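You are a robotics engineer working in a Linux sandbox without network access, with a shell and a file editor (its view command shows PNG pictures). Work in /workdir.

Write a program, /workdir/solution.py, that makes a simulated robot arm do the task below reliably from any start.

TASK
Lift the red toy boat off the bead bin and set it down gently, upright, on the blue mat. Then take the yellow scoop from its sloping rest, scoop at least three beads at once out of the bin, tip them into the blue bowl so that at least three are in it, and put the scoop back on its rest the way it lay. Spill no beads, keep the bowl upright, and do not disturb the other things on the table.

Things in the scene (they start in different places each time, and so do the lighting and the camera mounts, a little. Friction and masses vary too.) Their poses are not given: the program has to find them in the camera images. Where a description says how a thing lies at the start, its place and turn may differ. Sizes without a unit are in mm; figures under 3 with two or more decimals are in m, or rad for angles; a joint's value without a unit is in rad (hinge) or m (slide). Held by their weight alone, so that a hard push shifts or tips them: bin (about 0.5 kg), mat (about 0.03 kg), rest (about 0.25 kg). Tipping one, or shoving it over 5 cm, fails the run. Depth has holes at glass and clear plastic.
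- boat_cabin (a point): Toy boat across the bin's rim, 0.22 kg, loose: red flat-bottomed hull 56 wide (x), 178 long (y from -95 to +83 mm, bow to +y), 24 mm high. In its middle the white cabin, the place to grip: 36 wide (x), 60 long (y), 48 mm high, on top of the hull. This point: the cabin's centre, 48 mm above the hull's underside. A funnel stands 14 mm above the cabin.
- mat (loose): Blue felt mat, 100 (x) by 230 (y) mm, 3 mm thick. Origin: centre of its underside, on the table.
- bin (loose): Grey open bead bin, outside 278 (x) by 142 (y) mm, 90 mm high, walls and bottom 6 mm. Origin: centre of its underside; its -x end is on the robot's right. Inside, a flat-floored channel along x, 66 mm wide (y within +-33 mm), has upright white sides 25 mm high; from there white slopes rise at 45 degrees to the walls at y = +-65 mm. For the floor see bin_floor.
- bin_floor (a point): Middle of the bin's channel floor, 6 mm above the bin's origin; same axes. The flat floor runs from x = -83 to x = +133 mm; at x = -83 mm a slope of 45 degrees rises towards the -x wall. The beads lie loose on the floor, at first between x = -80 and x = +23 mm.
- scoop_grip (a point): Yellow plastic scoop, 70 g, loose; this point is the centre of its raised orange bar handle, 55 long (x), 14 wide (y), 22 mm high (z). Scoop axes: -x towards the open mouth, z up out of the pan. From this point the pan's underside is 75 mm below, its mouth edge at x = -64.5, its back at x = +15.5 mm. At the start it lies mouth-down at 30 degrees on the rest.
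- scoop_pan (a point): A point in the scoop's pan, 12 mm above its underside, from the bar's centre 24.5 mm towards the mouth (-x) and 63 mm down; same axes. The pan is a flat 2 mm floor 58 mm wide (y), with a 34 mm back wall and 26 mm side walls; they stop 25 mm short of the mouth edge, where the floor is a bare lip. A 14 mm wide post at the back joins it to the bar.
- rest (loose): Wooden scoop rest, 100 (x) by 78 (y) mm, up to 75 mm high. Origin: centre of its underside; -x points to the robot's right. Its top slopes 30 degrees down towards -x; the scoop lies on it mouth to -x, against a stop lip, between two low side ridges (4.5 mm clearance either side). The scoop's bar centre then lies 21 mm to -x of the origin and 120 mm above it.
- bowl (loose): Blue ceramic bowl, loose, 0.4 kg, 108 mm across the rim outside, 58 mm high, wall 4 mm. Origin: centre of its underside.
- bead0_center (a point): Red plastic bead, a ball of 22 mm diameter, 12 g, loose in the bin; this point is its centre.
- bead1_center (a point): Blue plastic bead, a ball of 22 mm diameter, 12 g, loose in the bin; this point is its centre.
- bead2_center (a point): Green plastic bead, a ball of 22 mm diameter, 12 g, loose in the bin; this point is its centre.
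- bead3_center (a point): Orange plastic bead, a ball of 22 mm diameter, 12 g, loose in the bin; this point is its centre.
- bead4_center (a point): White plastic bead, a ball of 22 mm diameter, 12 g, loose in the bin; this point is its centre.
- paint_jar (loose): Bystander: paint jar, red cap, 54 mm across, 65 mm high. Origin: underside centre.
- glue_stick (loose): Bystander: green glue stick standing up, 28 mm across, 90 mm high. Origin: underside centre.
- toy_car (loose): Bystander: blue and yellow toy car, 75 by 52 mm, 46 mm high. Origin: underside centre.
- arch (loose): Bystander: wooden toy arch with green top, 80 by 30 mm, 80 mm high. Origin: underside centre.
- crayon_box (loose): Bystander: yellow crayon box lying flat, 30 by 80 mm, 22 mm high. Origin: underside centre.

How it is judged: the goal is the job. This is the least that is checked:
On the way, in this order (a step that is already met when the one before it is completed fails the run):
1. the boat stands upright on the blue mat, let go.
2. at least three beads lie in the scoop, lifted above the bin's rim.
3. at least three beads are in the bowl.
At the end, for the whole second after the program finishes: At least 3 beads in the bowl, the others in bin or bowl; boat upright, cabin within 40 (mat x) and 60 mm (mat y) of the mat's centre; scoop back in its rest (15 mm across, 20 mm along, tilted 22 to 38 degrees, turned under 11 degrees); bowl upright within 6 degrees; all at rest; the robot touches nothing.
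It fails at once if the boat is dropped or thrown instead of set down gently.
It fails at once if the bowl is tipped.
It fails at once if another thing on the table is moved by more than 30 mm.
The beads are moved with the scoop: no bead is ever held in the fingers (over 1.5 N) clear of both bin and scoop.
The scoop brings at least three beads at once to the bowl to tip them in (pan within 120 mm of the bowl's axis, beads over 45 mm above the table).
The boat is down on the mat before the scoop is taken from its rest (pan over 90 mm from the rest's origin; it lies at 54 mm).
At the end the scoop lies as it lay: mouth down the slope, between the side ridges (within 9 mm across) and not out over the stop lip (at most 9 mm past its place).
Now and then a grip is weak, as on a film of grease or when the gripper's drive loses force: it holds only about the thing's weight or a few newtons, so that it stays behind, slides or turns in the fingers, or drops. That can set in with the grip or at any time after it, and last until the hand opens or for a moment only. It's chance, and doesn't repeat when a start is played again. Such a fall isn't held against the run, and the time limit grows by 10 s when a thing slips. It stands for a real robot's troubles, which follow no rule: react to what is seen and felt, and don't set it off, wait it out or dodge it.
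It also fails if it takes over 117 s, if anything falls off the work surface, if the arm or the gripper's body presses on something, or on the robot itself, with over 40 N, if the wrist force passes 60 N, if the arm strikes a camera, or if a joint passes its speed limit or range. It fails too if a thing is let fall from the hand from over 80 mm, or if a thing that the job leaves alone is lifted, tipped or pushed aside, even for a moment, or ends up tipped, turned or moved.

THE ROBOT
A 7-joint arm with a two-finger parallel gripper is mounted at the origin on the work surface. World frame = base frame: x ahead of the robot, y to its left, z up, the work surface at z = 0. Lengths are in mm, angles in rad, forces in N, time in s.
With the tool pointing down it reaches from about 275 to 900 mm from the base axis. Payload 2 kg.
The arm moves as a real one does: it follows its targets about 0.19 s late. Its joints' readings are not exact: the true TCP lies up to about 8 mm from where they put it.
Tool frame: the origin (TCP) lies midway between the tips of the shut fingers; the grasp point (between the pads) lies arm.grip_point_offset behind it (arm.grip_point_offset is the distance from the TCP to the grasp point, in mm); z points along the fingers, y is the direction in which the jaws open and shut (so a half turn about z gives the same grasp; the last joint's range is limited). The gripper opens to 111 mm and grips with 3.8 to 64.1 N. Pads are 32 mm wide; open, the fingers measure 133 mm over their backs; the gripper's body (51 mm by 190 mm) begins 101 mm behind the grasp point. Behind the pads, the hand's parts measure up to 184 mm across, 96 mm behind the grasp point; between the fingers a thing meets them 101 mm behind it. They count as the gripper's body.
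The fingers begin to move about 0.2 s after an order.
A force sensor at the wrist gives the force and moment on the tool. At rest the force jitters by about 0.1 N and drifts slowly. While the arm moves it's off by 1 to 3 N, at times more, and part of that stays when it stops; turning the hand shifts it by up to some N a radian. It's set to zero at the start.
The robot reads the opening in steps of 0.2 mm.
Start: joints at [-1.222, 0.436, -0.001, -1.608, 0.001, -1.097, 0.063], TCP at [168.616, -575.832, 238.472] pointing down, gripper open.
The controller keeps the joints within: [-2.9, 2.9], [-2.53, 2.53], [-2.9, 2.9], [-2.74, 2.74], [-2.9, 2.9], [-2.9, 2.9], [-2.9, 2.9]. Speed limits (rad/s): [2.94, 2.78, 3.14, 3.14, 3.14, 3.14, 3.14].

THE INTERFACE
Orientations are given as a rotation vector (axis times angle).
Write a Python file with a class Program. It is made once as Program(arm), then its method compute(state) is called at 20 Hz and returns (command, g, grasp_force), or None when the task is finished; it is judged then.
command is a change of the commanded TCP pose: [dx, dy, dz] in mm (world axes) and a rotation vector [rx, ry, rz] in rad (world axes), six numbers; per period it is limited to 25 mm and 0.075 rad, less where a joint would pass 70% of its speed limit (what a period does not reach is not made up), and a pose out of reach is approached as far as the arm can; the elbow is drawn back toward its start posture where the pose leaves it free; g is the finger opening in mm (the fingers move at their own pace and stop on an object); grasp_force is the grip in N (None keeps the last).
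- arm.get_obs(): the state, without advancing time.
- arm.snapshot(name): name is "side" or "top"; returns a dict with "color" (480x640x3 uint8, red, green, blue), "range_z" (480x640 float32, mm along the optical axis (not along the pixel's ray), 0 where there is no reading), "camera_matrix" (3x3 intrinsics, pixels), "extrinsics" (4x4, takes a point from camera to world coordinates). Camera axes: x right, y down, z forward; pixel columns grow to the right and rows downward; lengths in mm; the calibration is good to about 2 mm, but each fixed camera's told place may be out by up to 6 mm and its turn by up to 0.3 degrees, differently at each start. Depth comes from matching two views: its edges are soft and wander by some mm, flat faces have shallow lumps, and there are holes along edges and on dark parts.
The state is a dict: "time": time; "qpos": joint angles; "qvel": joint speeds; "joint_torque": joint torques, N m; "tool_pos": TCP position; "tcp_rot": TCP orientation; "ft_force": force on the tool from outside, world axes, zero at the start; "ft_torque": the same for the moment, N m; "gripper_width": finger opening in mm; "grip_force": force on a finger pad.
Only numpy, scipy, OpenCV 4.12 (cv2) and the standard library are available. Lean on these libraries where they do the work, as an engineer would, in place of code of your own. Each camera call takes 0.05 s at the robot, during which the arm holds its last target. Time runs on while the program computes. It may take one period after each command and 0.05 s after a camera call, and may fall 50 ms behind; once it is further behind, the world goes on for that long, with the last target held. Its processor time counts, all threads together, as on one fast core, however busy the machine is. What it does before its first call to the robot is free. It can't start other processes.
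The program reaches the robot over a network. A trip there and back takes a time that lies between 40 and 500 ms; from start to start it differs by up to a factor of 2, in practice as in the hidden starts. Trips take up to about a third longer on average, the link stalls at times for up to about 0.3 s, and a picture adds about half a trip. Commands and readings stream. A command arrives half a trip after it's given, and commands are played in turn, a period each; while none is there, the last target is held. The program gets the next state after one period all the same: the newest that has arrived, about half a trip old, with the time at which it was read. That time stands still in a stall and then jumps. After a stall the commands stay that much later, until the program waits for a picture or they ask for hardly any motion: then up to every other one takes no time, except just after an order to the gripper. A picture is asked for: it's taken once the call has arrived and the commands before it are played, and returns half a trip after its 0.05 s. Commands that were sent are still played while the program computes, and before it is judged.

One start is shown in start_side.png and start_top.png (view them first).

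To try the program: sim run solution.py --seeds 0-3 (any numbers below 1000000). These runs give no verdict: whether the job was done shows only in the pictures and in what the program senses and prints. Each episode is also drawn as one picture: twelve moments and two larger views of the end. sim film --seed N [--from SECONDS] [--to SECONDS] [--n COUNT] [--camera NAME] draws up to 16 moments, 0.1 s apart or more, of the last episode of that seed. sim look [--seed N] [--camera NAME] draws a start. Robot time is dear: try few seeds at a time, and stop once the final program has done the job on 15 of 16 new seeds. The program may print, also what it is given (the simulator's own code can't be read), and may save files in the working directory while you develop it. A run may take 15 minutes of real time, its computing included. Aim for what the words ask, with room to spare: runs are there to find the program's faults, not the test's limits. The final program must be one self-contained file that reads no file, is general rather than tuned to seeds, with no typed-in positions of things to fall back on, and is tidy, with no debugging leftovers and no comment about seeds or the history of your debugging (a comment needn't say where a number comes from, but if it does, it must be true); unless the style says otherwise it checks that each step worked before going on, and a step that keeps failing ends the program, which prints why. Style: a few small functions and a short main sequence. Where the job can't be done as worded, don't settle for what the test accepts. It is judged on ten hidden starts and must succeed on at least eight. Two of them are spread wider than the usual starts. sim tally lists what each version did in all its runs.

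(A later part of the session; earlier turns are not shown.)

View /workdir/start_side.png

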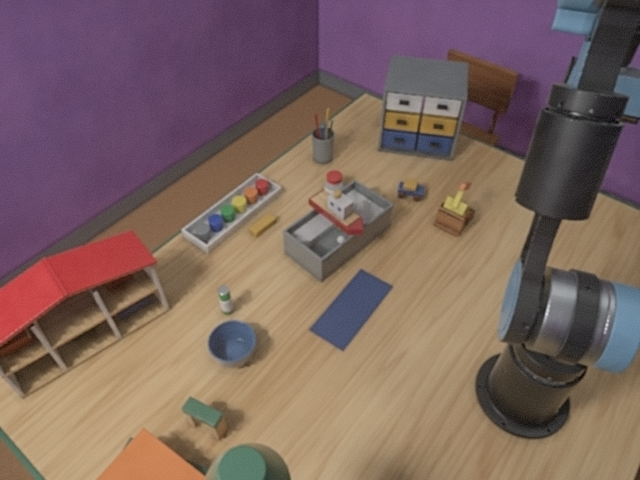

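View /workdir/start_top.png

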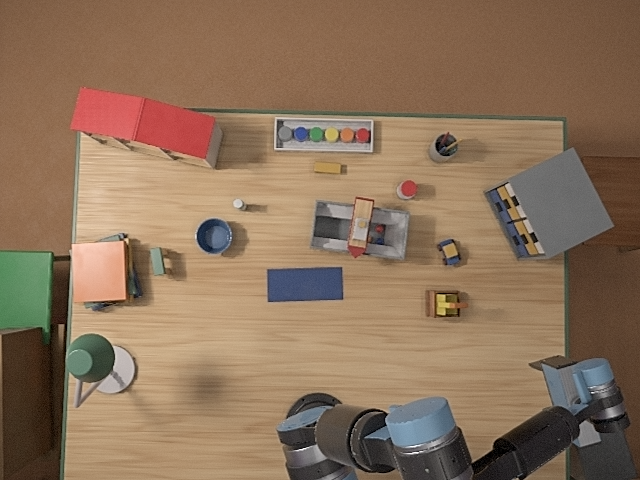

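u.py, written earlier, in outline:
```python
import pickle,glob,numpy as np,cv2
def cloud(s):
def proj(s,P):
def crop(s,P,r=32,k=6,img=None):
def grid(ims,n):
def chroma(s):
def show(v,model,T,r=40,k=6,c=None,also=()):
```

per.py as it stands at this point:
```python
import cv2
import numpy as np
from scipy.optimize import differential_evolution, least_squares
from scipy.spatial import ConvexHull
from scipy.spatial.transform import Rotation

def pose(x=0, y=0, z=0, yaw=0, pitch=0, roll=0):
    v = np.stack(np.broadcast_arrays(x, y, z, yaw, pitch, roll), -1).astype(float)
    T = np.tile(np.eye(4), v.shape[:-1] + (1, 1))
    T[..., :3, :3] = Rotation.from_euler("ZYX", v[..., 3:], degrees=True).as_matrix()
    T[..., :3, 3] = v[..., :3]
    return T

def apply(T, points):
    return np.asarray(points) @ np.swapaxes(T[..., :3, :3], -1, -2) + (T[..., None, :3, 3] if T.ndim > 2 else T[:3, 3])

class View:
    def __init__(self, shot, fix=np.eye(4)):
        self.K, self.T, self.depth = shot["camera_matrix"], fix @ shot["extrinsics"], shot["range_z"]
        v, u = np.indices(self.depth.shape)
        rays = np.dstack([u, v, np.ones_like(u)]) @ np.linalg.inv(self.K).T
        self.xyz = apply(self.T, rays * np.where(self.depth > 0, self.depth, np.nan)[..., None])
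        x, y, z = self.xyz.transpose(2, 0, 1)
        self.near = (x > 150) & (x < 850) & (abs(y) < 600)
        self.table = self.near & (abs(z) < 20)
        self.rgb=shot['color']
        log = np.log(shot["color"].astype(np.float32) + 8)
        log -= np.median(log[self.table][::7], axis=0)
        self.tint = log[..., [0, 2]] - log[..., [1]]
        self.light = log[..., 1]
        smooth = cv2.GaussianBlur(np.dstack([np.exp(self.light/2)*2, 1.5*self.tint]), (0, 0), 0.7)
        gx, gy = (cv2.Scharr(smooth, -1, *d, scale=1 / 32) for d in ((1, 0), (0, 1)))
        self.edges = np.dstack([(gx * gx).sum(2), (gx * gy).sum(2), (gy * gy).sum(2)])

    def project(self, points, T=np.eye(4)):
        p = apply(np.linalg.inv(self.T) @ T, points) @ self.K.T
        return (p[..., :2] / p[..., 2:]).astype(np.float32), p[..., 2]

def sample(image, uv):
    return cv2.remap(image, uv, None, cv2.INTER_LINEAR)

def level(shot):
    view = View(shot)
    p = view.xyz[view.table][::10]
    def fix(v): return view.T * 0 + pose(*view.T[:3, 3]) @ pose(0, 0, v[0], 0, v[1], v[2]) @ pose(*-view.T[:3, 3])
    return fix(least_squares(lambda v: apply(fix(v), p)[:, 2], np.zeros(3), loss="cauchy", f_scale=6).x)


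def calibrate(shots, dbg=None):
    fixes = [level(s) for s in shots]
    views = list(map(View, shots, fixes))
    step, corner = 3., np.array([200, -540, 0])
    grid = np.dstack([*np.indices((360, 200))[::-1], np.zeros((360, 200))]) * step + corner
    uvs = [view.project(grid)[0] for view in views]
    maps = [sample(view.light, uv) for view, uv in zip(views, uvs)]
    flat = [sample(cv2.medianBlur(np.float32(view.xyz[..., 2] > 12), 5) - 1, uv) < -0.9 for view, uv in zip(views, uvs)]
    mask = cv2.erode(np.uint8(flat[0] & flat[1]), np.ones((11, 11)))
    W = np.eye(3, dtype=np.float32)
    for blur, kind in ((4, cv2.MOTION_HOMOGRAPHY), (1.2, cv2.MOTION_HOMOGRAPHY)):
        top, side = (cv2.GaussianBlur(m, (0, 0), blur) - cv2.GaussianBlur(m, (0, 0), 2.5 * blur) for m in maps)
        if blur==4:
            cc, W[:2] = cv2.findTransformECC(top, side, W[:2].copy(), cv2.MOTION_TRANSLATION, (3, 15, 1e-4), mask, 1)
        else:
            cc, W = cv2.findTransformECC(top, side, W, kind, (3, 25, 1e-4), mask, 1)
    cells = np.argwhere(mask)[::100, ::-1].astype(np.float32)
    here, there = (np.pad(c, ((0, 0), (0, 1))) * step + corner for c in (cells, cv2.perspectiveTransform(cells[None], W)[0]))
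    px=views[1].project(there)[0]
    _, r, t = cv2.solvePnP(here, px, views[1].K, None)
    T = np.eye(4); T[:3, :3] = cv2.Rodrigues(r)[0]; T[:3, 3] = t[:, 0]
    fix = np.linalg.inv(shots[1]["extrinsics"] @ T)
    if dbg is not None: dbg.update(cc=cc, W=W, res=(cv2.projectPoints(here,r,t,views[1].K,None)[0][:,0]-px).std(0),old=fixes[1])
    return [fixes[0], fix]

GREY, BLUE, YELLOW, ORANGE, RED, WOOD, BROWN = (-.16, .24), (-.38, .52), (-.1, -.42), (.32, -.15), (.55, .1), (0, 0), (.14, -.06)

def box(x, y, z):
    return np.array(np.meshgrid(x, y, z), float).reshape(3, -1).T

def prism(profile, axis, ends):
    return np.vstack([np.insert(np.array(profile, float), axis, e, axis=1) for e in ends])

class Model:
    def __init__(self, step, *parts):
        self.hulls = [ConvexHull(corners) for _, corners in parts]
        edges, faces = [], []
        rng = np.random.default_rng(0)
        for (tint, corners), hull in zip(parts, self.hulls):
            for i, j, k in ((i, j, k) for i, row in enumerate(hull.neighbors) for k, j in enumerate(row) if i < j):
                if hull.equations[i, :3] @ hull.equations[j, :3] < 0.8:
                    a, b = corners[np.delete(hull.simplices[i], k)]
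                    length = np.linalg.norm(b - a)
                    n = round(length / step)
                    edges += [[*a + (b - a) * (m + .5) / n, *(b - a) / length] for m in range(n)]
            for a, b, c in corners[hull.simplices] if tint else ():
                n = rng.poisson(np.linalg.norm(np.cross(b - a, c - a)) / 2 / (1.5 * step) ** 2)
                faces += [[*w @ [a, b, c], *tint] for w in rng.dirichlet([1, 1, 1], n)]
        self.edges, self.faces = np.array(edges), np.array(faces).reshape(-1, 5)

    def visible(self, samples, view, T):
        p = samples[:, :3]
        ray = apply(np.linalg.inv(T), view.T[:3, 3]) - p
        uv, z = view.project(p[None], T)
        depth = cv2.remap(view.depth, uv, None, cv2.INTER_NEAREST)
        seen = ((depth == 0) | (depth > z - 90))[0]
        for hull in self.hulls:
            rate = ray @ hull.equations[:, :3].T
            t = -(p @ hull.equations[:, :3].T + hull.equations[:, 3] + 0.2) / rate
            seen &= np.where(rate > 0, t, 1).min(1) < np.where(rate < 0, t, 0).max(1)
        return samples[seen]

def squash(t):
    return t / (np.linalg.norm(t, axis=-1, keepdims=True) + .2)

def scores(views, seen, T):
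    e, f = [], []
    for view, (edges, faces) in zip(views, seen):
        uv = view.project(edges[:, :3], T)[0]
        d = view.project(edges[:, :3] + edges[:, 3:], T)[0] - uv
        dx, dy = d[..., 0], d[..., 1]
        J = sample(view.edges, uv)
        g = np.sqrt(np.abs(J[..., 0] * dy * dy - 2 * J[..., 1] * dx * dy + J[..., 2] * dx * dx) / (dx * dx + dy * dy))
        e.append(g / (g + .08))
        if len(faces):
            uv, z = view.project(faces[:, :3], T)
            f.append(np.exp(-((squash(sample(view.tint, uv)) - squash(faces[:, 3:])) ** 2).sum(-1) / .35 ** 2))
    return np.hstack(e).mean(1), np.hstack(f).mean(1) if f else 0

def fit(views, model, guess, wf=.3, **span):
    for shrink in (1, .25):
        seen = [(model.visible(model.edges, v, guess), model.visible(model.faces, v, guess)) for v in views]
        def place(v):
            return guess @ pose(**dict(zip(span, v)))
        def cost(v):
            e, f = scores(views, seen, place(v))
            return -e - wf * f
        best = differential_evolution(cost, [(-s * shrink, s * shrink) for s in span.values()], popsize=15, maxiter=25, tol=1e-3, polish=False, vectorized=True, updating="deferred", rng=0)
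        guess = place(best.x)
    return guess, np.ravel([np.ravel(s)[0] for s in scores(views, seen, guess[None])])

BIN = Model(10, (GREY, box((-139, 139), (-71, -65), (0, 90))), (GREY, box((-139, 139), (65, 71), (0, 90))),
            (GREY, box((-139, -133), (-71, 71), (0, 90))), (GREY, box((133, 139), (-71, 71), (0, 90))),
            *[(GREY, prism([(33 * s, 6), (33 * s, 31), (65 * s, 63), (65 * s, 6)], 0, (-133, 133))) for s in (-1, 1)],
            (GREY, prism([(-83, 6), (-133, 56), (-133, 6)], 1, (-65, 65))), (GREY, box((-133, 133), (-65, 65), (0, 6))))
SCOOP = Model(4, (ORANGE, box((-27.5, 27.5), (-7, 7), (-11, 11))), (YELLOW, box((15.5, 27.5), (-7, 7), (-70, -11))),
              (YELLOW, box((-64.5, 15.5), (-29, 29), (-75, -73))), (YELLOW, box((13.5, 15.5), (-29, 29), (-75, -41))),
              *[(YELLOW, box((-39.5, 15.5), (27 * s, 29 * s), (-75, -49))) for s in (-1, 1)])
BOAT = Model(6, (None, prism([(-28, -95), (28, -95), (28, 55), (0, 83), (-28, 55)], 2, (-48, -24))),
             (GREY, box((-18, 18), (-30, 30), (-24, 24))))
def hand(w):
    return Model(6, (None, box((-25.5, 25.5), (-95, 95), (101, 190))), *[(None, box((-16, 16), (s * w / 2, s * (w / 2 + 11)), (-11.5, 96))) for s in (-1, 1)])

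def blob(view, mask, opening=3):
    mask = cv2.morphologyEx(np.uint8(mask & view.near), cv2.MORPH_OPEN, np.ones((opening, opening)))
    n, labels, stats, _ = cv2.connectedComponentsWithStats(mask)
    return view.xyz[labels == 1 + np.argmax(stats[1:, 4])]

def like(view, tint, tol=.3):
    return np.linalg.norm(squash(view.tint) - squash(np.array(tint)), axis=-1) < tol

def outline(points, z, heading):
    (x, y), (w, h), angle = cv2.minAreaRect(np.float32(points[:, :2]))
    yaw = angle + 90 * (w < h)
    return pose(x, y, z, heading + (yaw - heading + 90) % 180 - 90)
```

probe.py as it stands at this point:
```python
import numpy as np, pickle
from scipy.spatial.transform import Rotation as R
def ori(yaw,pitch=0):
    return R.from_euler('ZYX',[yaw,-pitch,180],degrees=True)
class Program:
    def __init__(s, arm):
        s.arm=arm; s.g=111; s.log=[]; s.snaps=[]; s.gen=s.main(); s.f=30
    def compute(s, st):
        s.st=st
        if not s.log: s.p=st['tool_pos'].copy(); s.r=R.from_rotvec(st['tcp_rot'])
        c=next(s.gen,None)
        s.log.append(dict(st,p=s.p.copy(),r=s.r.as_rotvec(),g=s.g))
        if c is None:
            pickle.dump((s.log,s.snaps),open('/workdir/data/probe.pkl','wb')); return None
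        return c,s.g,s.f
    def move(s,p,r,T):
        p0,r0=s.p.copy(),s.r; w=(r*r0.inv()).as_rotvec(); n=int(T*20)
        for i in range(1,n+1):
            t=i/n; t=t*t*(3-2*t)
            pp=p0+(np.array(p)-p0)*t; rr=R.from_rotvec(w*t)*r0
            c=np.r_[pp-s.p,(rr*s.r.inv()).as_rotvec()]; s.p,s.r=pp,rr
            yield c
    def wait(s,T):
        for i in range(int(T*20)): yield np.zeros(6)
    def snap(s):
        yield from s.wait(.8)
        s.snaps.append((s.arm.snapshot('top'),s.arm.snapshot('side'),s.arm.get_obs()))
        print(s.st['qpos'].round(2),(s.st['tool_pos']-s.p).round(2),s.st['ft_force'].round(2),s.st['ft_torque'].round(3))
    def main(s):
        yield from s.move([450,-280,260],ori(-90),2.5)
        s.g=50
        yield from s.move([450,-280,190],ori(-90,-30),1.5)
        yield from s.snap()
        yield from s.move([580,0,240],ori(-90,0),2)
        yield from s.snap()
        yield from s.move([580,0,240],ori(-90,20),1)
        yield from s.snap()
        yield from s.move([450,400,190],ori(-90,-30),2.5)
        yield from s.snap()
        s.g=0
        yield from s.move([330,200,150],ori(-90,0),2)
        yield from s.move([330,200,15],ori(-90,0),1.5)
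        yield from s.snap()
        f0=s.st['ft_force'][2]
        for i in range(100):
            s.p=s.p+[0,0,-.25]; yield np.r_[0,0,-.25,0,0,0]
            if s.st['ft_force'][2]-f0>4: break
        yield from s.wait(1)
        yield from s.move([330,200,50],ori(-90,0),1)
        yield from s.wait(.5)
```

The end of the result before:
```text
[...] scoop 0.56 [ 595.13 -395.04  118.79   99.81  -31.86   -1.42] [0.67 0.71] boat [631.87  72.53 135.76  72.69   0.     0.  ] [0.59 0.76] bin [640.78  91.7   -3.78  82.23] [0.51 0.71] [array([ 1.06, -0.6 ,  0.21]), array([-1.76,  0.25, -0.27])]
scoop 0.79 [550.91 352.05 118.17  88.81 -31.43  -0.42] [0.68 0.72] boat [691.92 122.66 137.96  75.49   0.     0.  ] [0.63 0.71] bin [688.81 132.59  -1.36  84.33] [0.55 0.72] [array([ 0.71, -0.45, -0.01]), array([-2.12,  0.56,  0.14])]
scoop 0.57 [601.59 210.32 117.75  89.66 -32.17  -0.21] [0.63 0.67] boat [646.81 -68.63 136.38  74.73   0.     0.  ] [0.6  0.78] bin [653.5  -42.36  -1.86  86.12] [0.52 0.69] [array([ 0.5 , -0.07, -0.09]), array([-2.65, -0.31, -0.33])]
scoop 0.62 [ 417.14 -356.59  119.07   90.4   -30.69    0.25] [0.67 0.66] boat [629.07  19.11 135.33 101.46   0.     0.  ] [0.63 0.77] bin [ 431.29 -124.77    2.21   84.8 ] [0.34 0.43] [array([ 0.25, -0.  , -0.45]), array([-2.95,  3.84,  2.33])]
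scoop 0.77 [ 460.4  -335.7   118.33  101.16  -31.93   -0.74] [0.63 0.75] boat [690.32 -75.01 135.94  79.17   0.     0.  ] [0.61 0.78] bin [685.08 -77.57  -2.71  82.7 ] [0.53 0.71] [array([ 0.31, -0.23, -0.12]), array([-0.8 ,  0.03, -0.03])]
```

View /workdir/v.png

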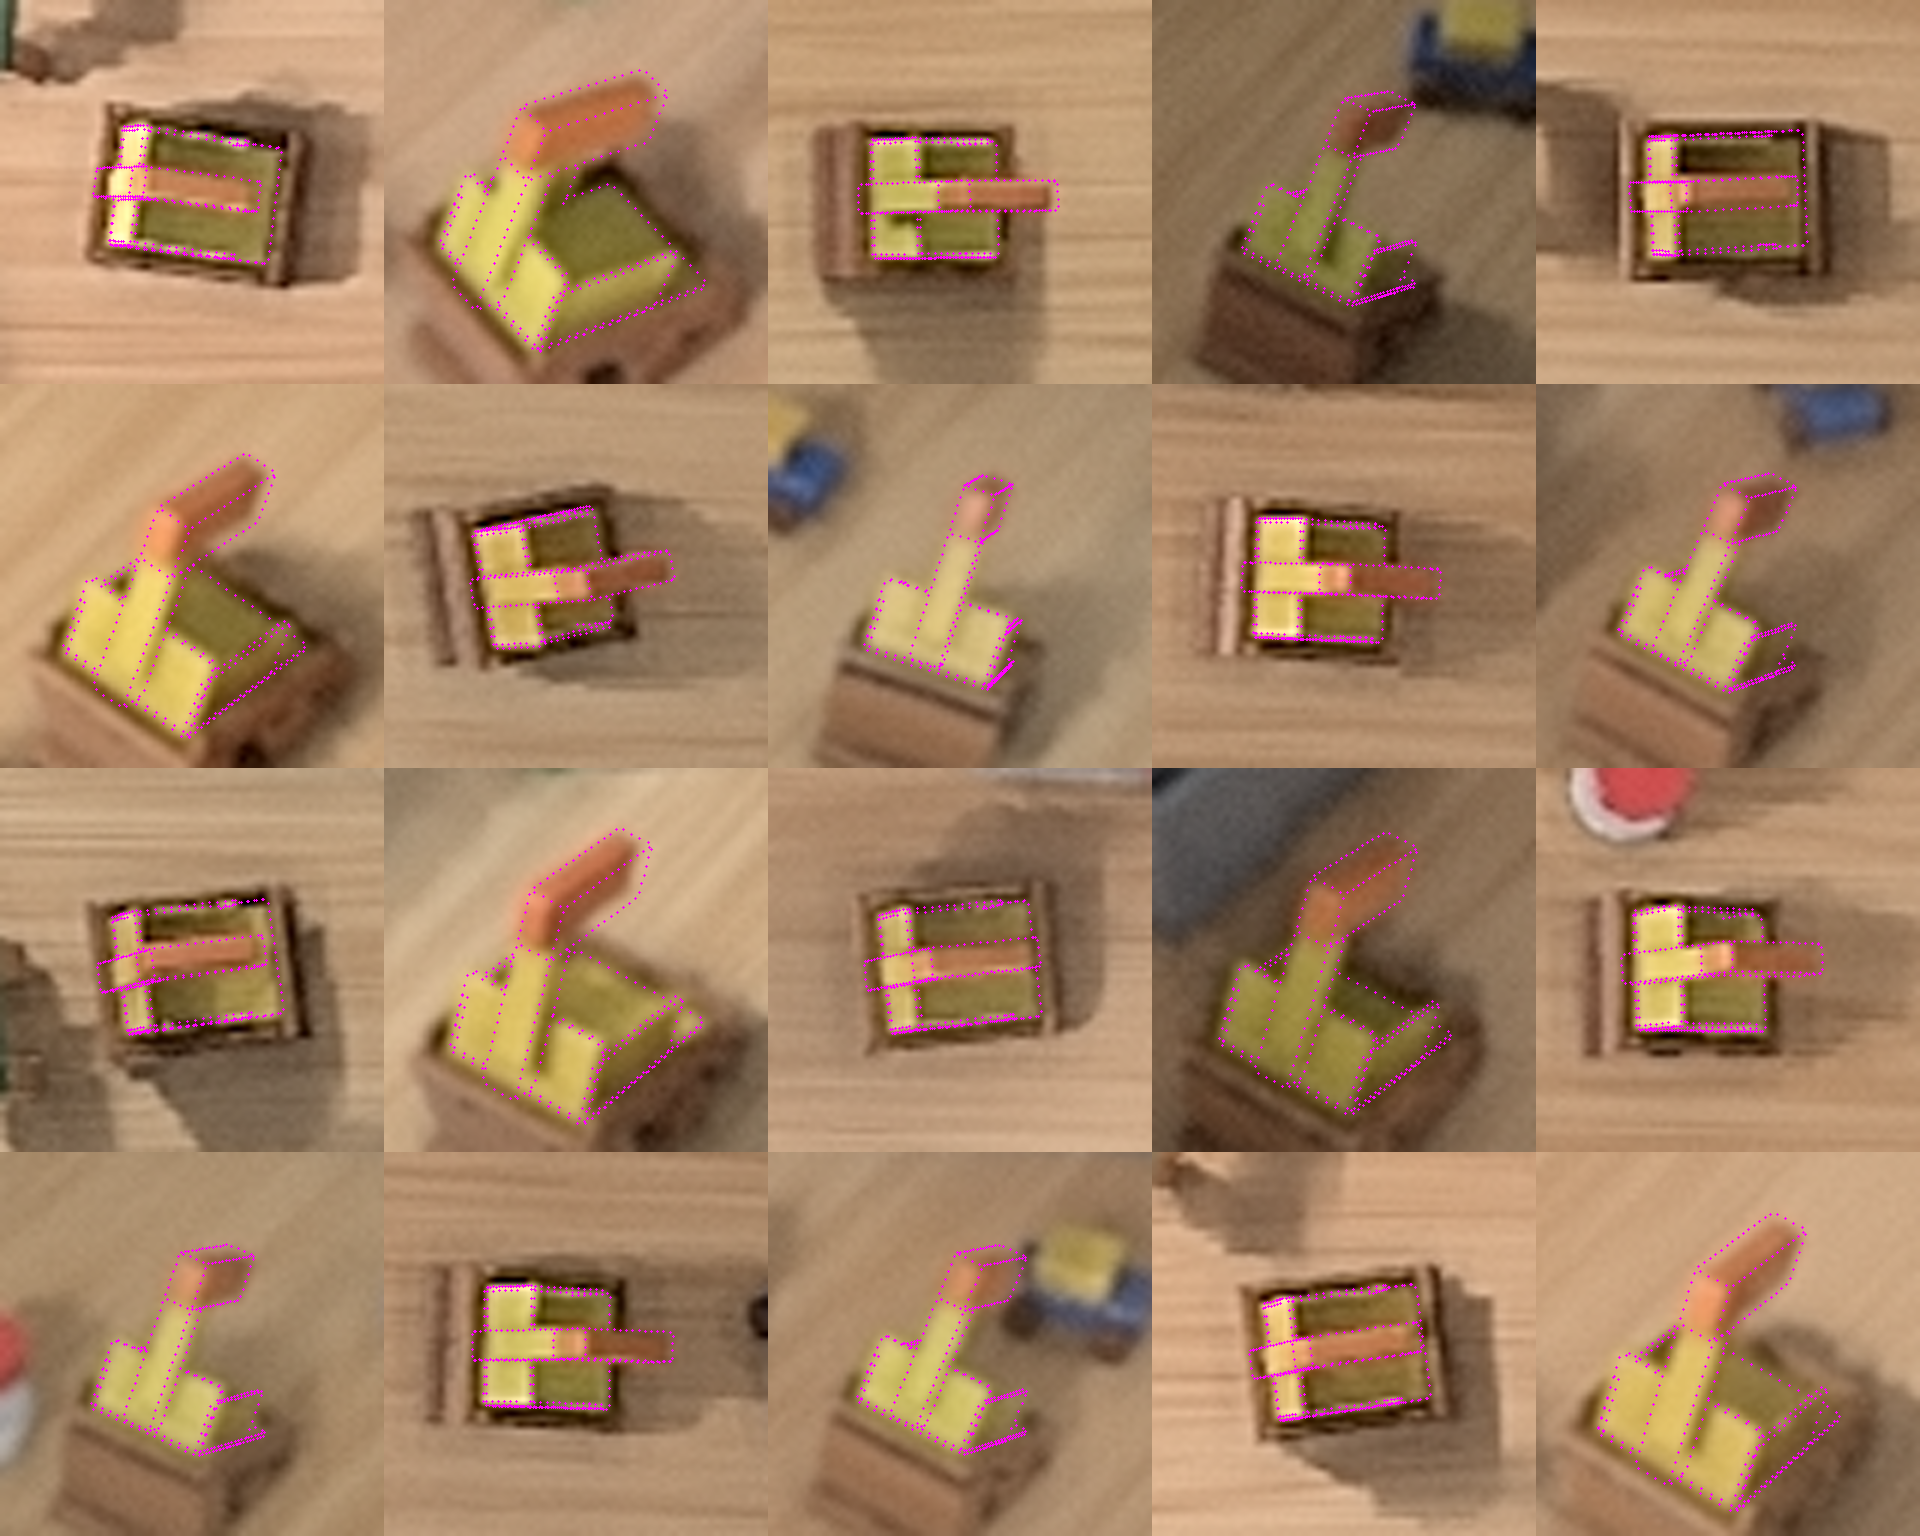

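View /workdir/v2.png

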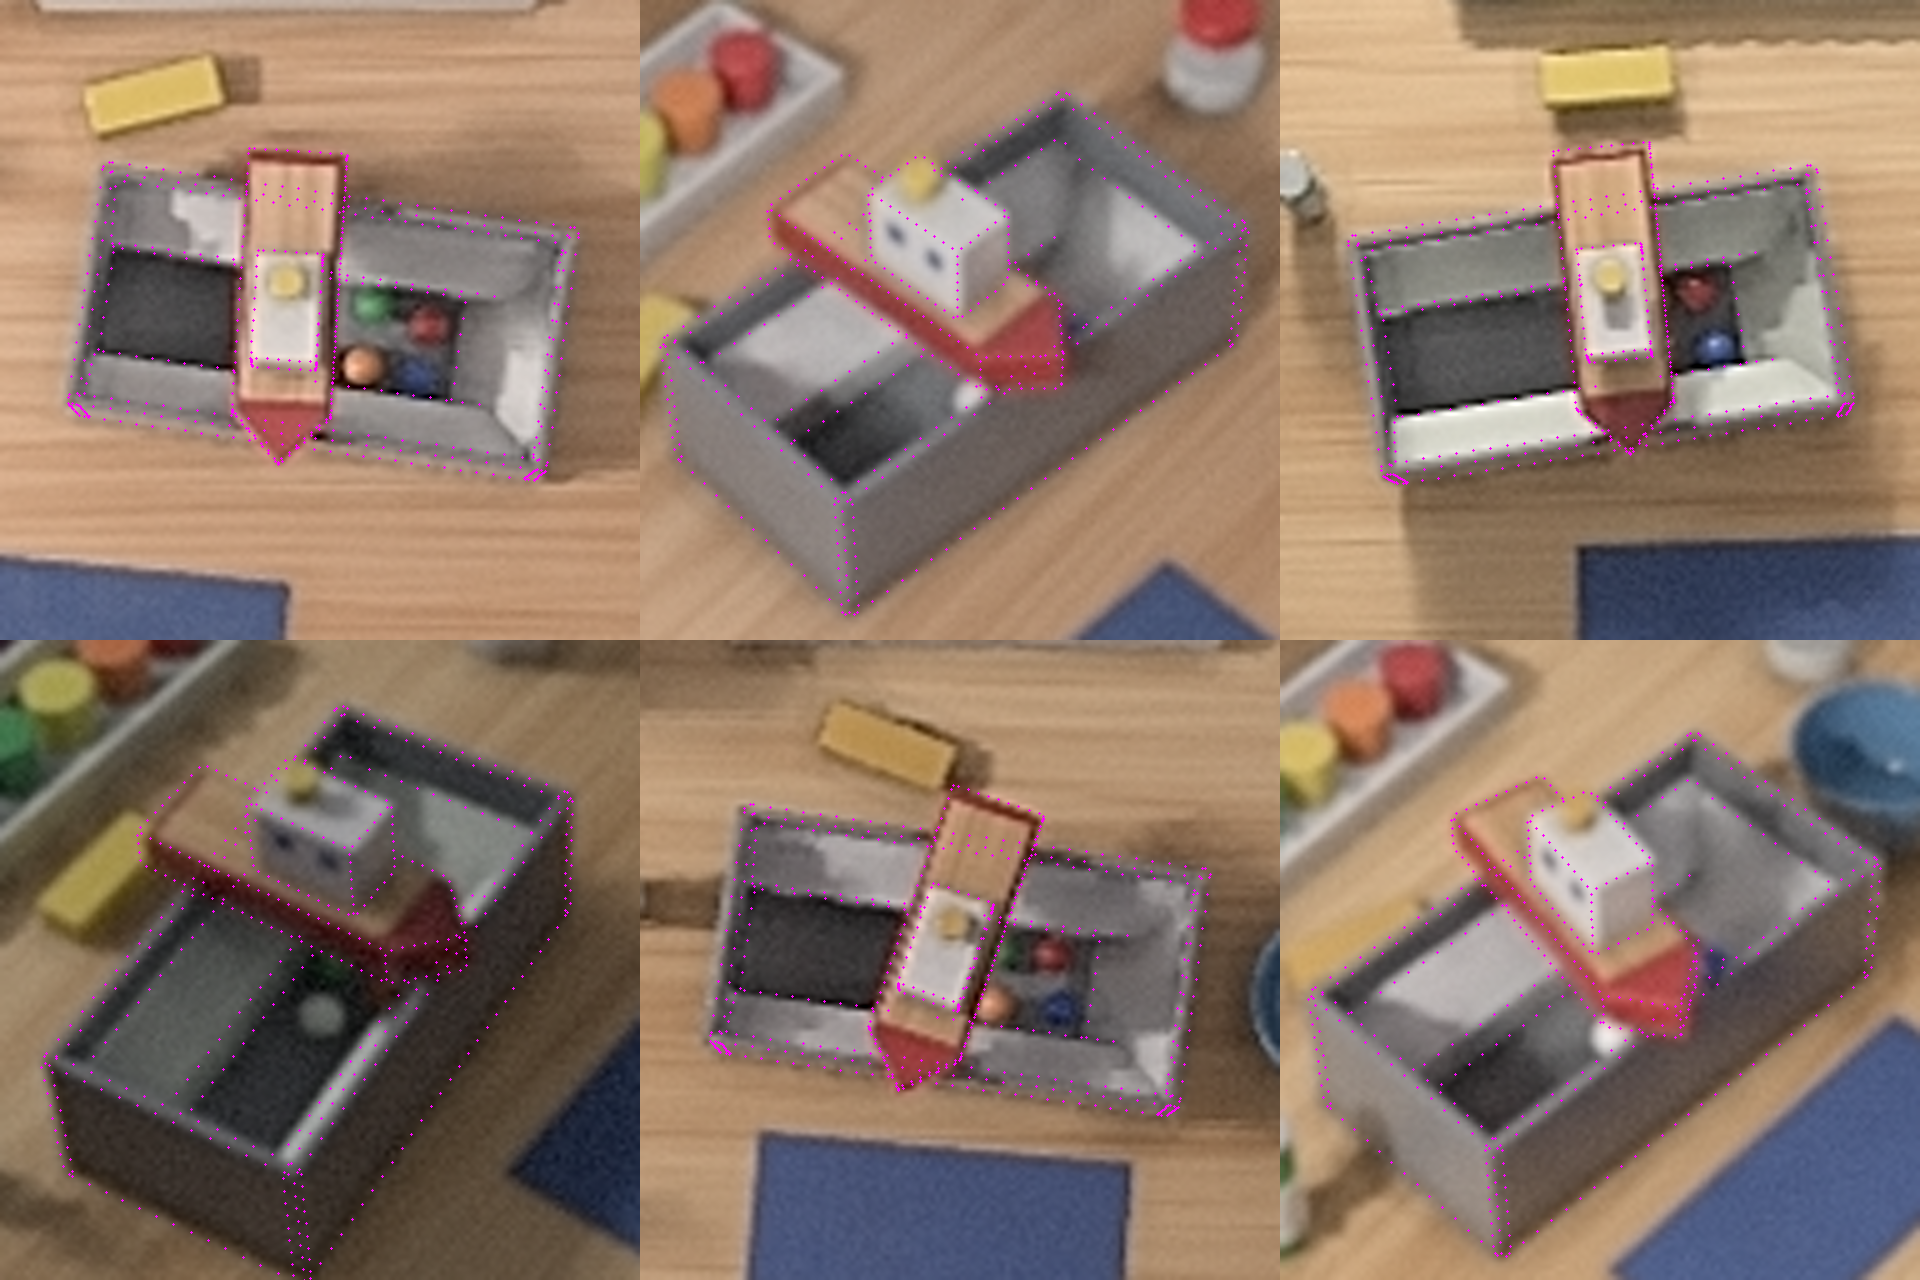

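```bash
cd /workdir; python3 - <<'E'
s=open('per.py').read()
s=s.replace("corner = 3., np.array([200, -540, 0])","corner = 3., np.array([200, -540, 1.5])")
s=s.replace('''        p = apply(np.linalg.inv(self.T) @ T, points) @ self.K.T
        return (p[..., :2] / p[..., 2:]).astype(np.float32), p[..., 2]''','''        p = apply(np.linalg.inv(self.T) @ T, points) @ self.K.T
        return (p[..., :2] / p[..., 2:]).astype(np.float32), p[..., 2]

    def read(self, image, points, T):
        P = np.float32(self.K @ (np.linalg.inv(self.T) @ T)[:, :3])
        u, v, z = np.moveaxis(P[..., :3] @ np.float32(points.T) + P[..., 3:], 1, 0)
        return cv2.remap(image, u / z, v / z, cv2.INTER_LINEAR)''')
s=s.replace("self.light = log","self.hue = squash(self.tint)\n        self.light = log")
a=s.index('def scores');b=s.index('BIN = ')
s=s[:a]+'''def scorer(views, model, guess):
    seen = []
    for view in views:
        edges, faces = model.visible(model.edges, view, guess), model.visible(model.faces, view, guess)
        d = view.project(edges[:, :3] + edges[:, 3:], guess)[0] - view.project(edges[:, :3], guess)[0]
        dx, dy = (d / np.linalg.norm(d, axis=1, keepdims=True)).T
        seen.append((view, edges[:, :3], (dy * dy, -2 * dx * dy, dx * dx), faces[:, :3], np.float32(squash(faces[:, 3:]))))
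    def score(T):
        e, f = [], []
        for view, edges, across, faces, hue in seen:
            J=view.read(view.edges, edges, T)
            g = np.sqrt(abs(J[...,0]*across[0]+J[...,1]*across[1]+J[...,2]*across[2]))
            e.append(g / (g + .1))
            if len(faces):
                d = view.read(view.hue, faces, T) - hue
                f.append(np.exp(-8 * (d[..., 0] ** 2 + d[..., 1] ** 2)))
        return np.hstack(e).mean(1), np.hstack(f).mean(1) if f else 0
    return score

def fit(views, model, guess, wf=.3, **span):
    for shrink in (1, .25):
        score = scorer(views, model, guess)
        def place(v):
            return guess @ pose(**dict(zip(span, v)))
        def cost(v):
            e, f = score(place(v))
            return -e - wf * f
        best = differential_evolution(cost, [(-s * shrink, s * shrink) for s in span.values()], popsize=15, maxiter=25, tol=1e-3, polish=False, vectorized=True, updating="deferred", rng=0)
        guess = place(best.x)
    return guess, np.ravel([np.ravel(s)[0] for s in score(guess[None])])

'''+s[b:]
open('per.py','w').write(s)
E
cat > t2.py <<'E'
from u import *
from per import *
import time
VS=[];TS=[]
for d in D:
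    shots=[d['top0'],d['side0']];V=list(map(View,shots,calibrate(shots)));top=V[0];z=top.xyz[...,2]
    p=blob(top,like(top,YELLOW)&(z>35)&(z<130));c=np.median(p,0)
    g=pose(c[0],c[1]-15,120,90,-30)
    t=time.process_time();T,s=fit(V,SCOOP,g,x=25,y=15,z=15,yaw=15);t=time.process_time()-t
    VS.append(V);TS.append(T)
print(t)
def mk(x0,x1,z0): return Model(3, (ORANGE, box((-27.5, 27.5), (-7, 7), (-11, 11))), (YELLOW, box((x0, x1), (-7, 7), (z0, -11))),
              (YELLOW, box((-64.5, 15.5), (-29, 29), (-75, -73))), (YELLOW, box((13.5, 15.5), (-29, 29), (-75, -41))),
              *[(YELLOW, box((-39.5, 15.5), (27 * s, 29 * s), (-75, -49))) for s in (-1, 1)])
for a in [(15.5,27.5,-70),(15.5,27.5,-55),(15.5,27.5,-45),(15.5,25,-60),(13.5,23.5,-70),(13.5,21.5,-70),(11.5,19.5,-70),(13.5,27.5,-60),(13.5,27.5,-50)]:
    m=mk(*a);r=[fit(V,m,T,x=5,y=4,z=5,yaw=3,pitch=4) for V,T in zip(VS,TS)]
    print(a,np.mean([s for _,s in r],0)*100,np.mean([vec(t) for t,_ in r],0)[[2,4]],np.std([vec(t) for t,_ in r],0)[[2,4]])
cv2.imwrite('v.png',grid([crop(D[i]['side0'],apply(TS[i],[0,0,-35]),30,10) for i in (0,2,5,9,12,13)],3))
log,sn=pickle.load(open('data/probe.pkl','rb'))
fx=calibrate([D[1]['top0'],D[1]['side0']]);ims=[]
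for t,s,o in sn:
    V=list(map(View,(t,s),fx));T=pose(*o['tool_pos']);T[:3,:3]=Rotation.from_rotvec(o['tcp_rot']).as_matrix();T=T@pose(z=-11.5,roll=180)
    m=hand(o['gripper_width']);H,sc=fit(V,m,T,x=15,y=15,z=15);print(vec(H)-vec(T),sc)
    ims+=[show(v,m,H,70,4,[0,0,100]) for v in V]
cv2.imwrite('v2.png',grid(ims,4))
E
python3 t2.py
```

View /workdir/v.png

View /workdir/v2.png

```text
0.24362228200000047
(15.5, 27.5, -70) [60.12 68.88] [119.23 -31.86] [1.63 0.85]
(15.5, 27.5, -55) [61.06 68.63] [119.28 -31.77] [1.73 0.77]
(15.5, 27.5, -45) [61.51 68.16] [119.38 -31.83] [1.52 0.74]
(15.5, 25, -60) [61.14 68.46] [119.43 -31.75] [1.73 0.96]
(13.5, 23.5, -70) [61.03 67.91] [119.36 -31.74] [1.61 0.93]
(13.5, 21.5, -70) [61.1  68.77] [119.62 -31.62] [1.51 0.92]
(11.5, 19.5, -70) [61.17 68.67] [119.87 -31.59] [1.7  0.96]
(13.5, 27.5, -60) [60.98 69.18] [119.43 -31.69] [1.55 0.87]
(13.5, 27.5, -50) [61.38 68.14] [119.4  -31.71] [1.47 0.71]
Traceback (most recent call last):
  File "/workdir/t2.py", line 23, in <module>
    m=hand(o['gripper_width']);H,sc=fit(V,m,T,x=15,y=15,z=15);print(vec(H)-vec(T),sc)
                                    ~~~^^^^^^^^^^^^^^^^^^^^^^
  File "/workdir/per.py", line 141, in fit
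    score = scorer(views, model, guess)
  File "/workdir/per.py", line 123, in scorer
    edges, faces = model.visible(model.edges, view, guess), model.visible(model.faces, view, guess)
                                                            ~~~~~~~~~~~~~^^^^^^^^^^^^^^^^^^^^^^^^^^
  File "/workdir/per.py", line 109, in visible
    depth = cv2.remap(view.depth, uv, None, cv2.INTER_NEAREST)
cv2.error: OpenCV(4.12.0) /io/opencv/modules/imgproc/src/imgwarp.cpp:1703: error: (-215:Assertion failed) !_map1.empty() in function 'remap'
```

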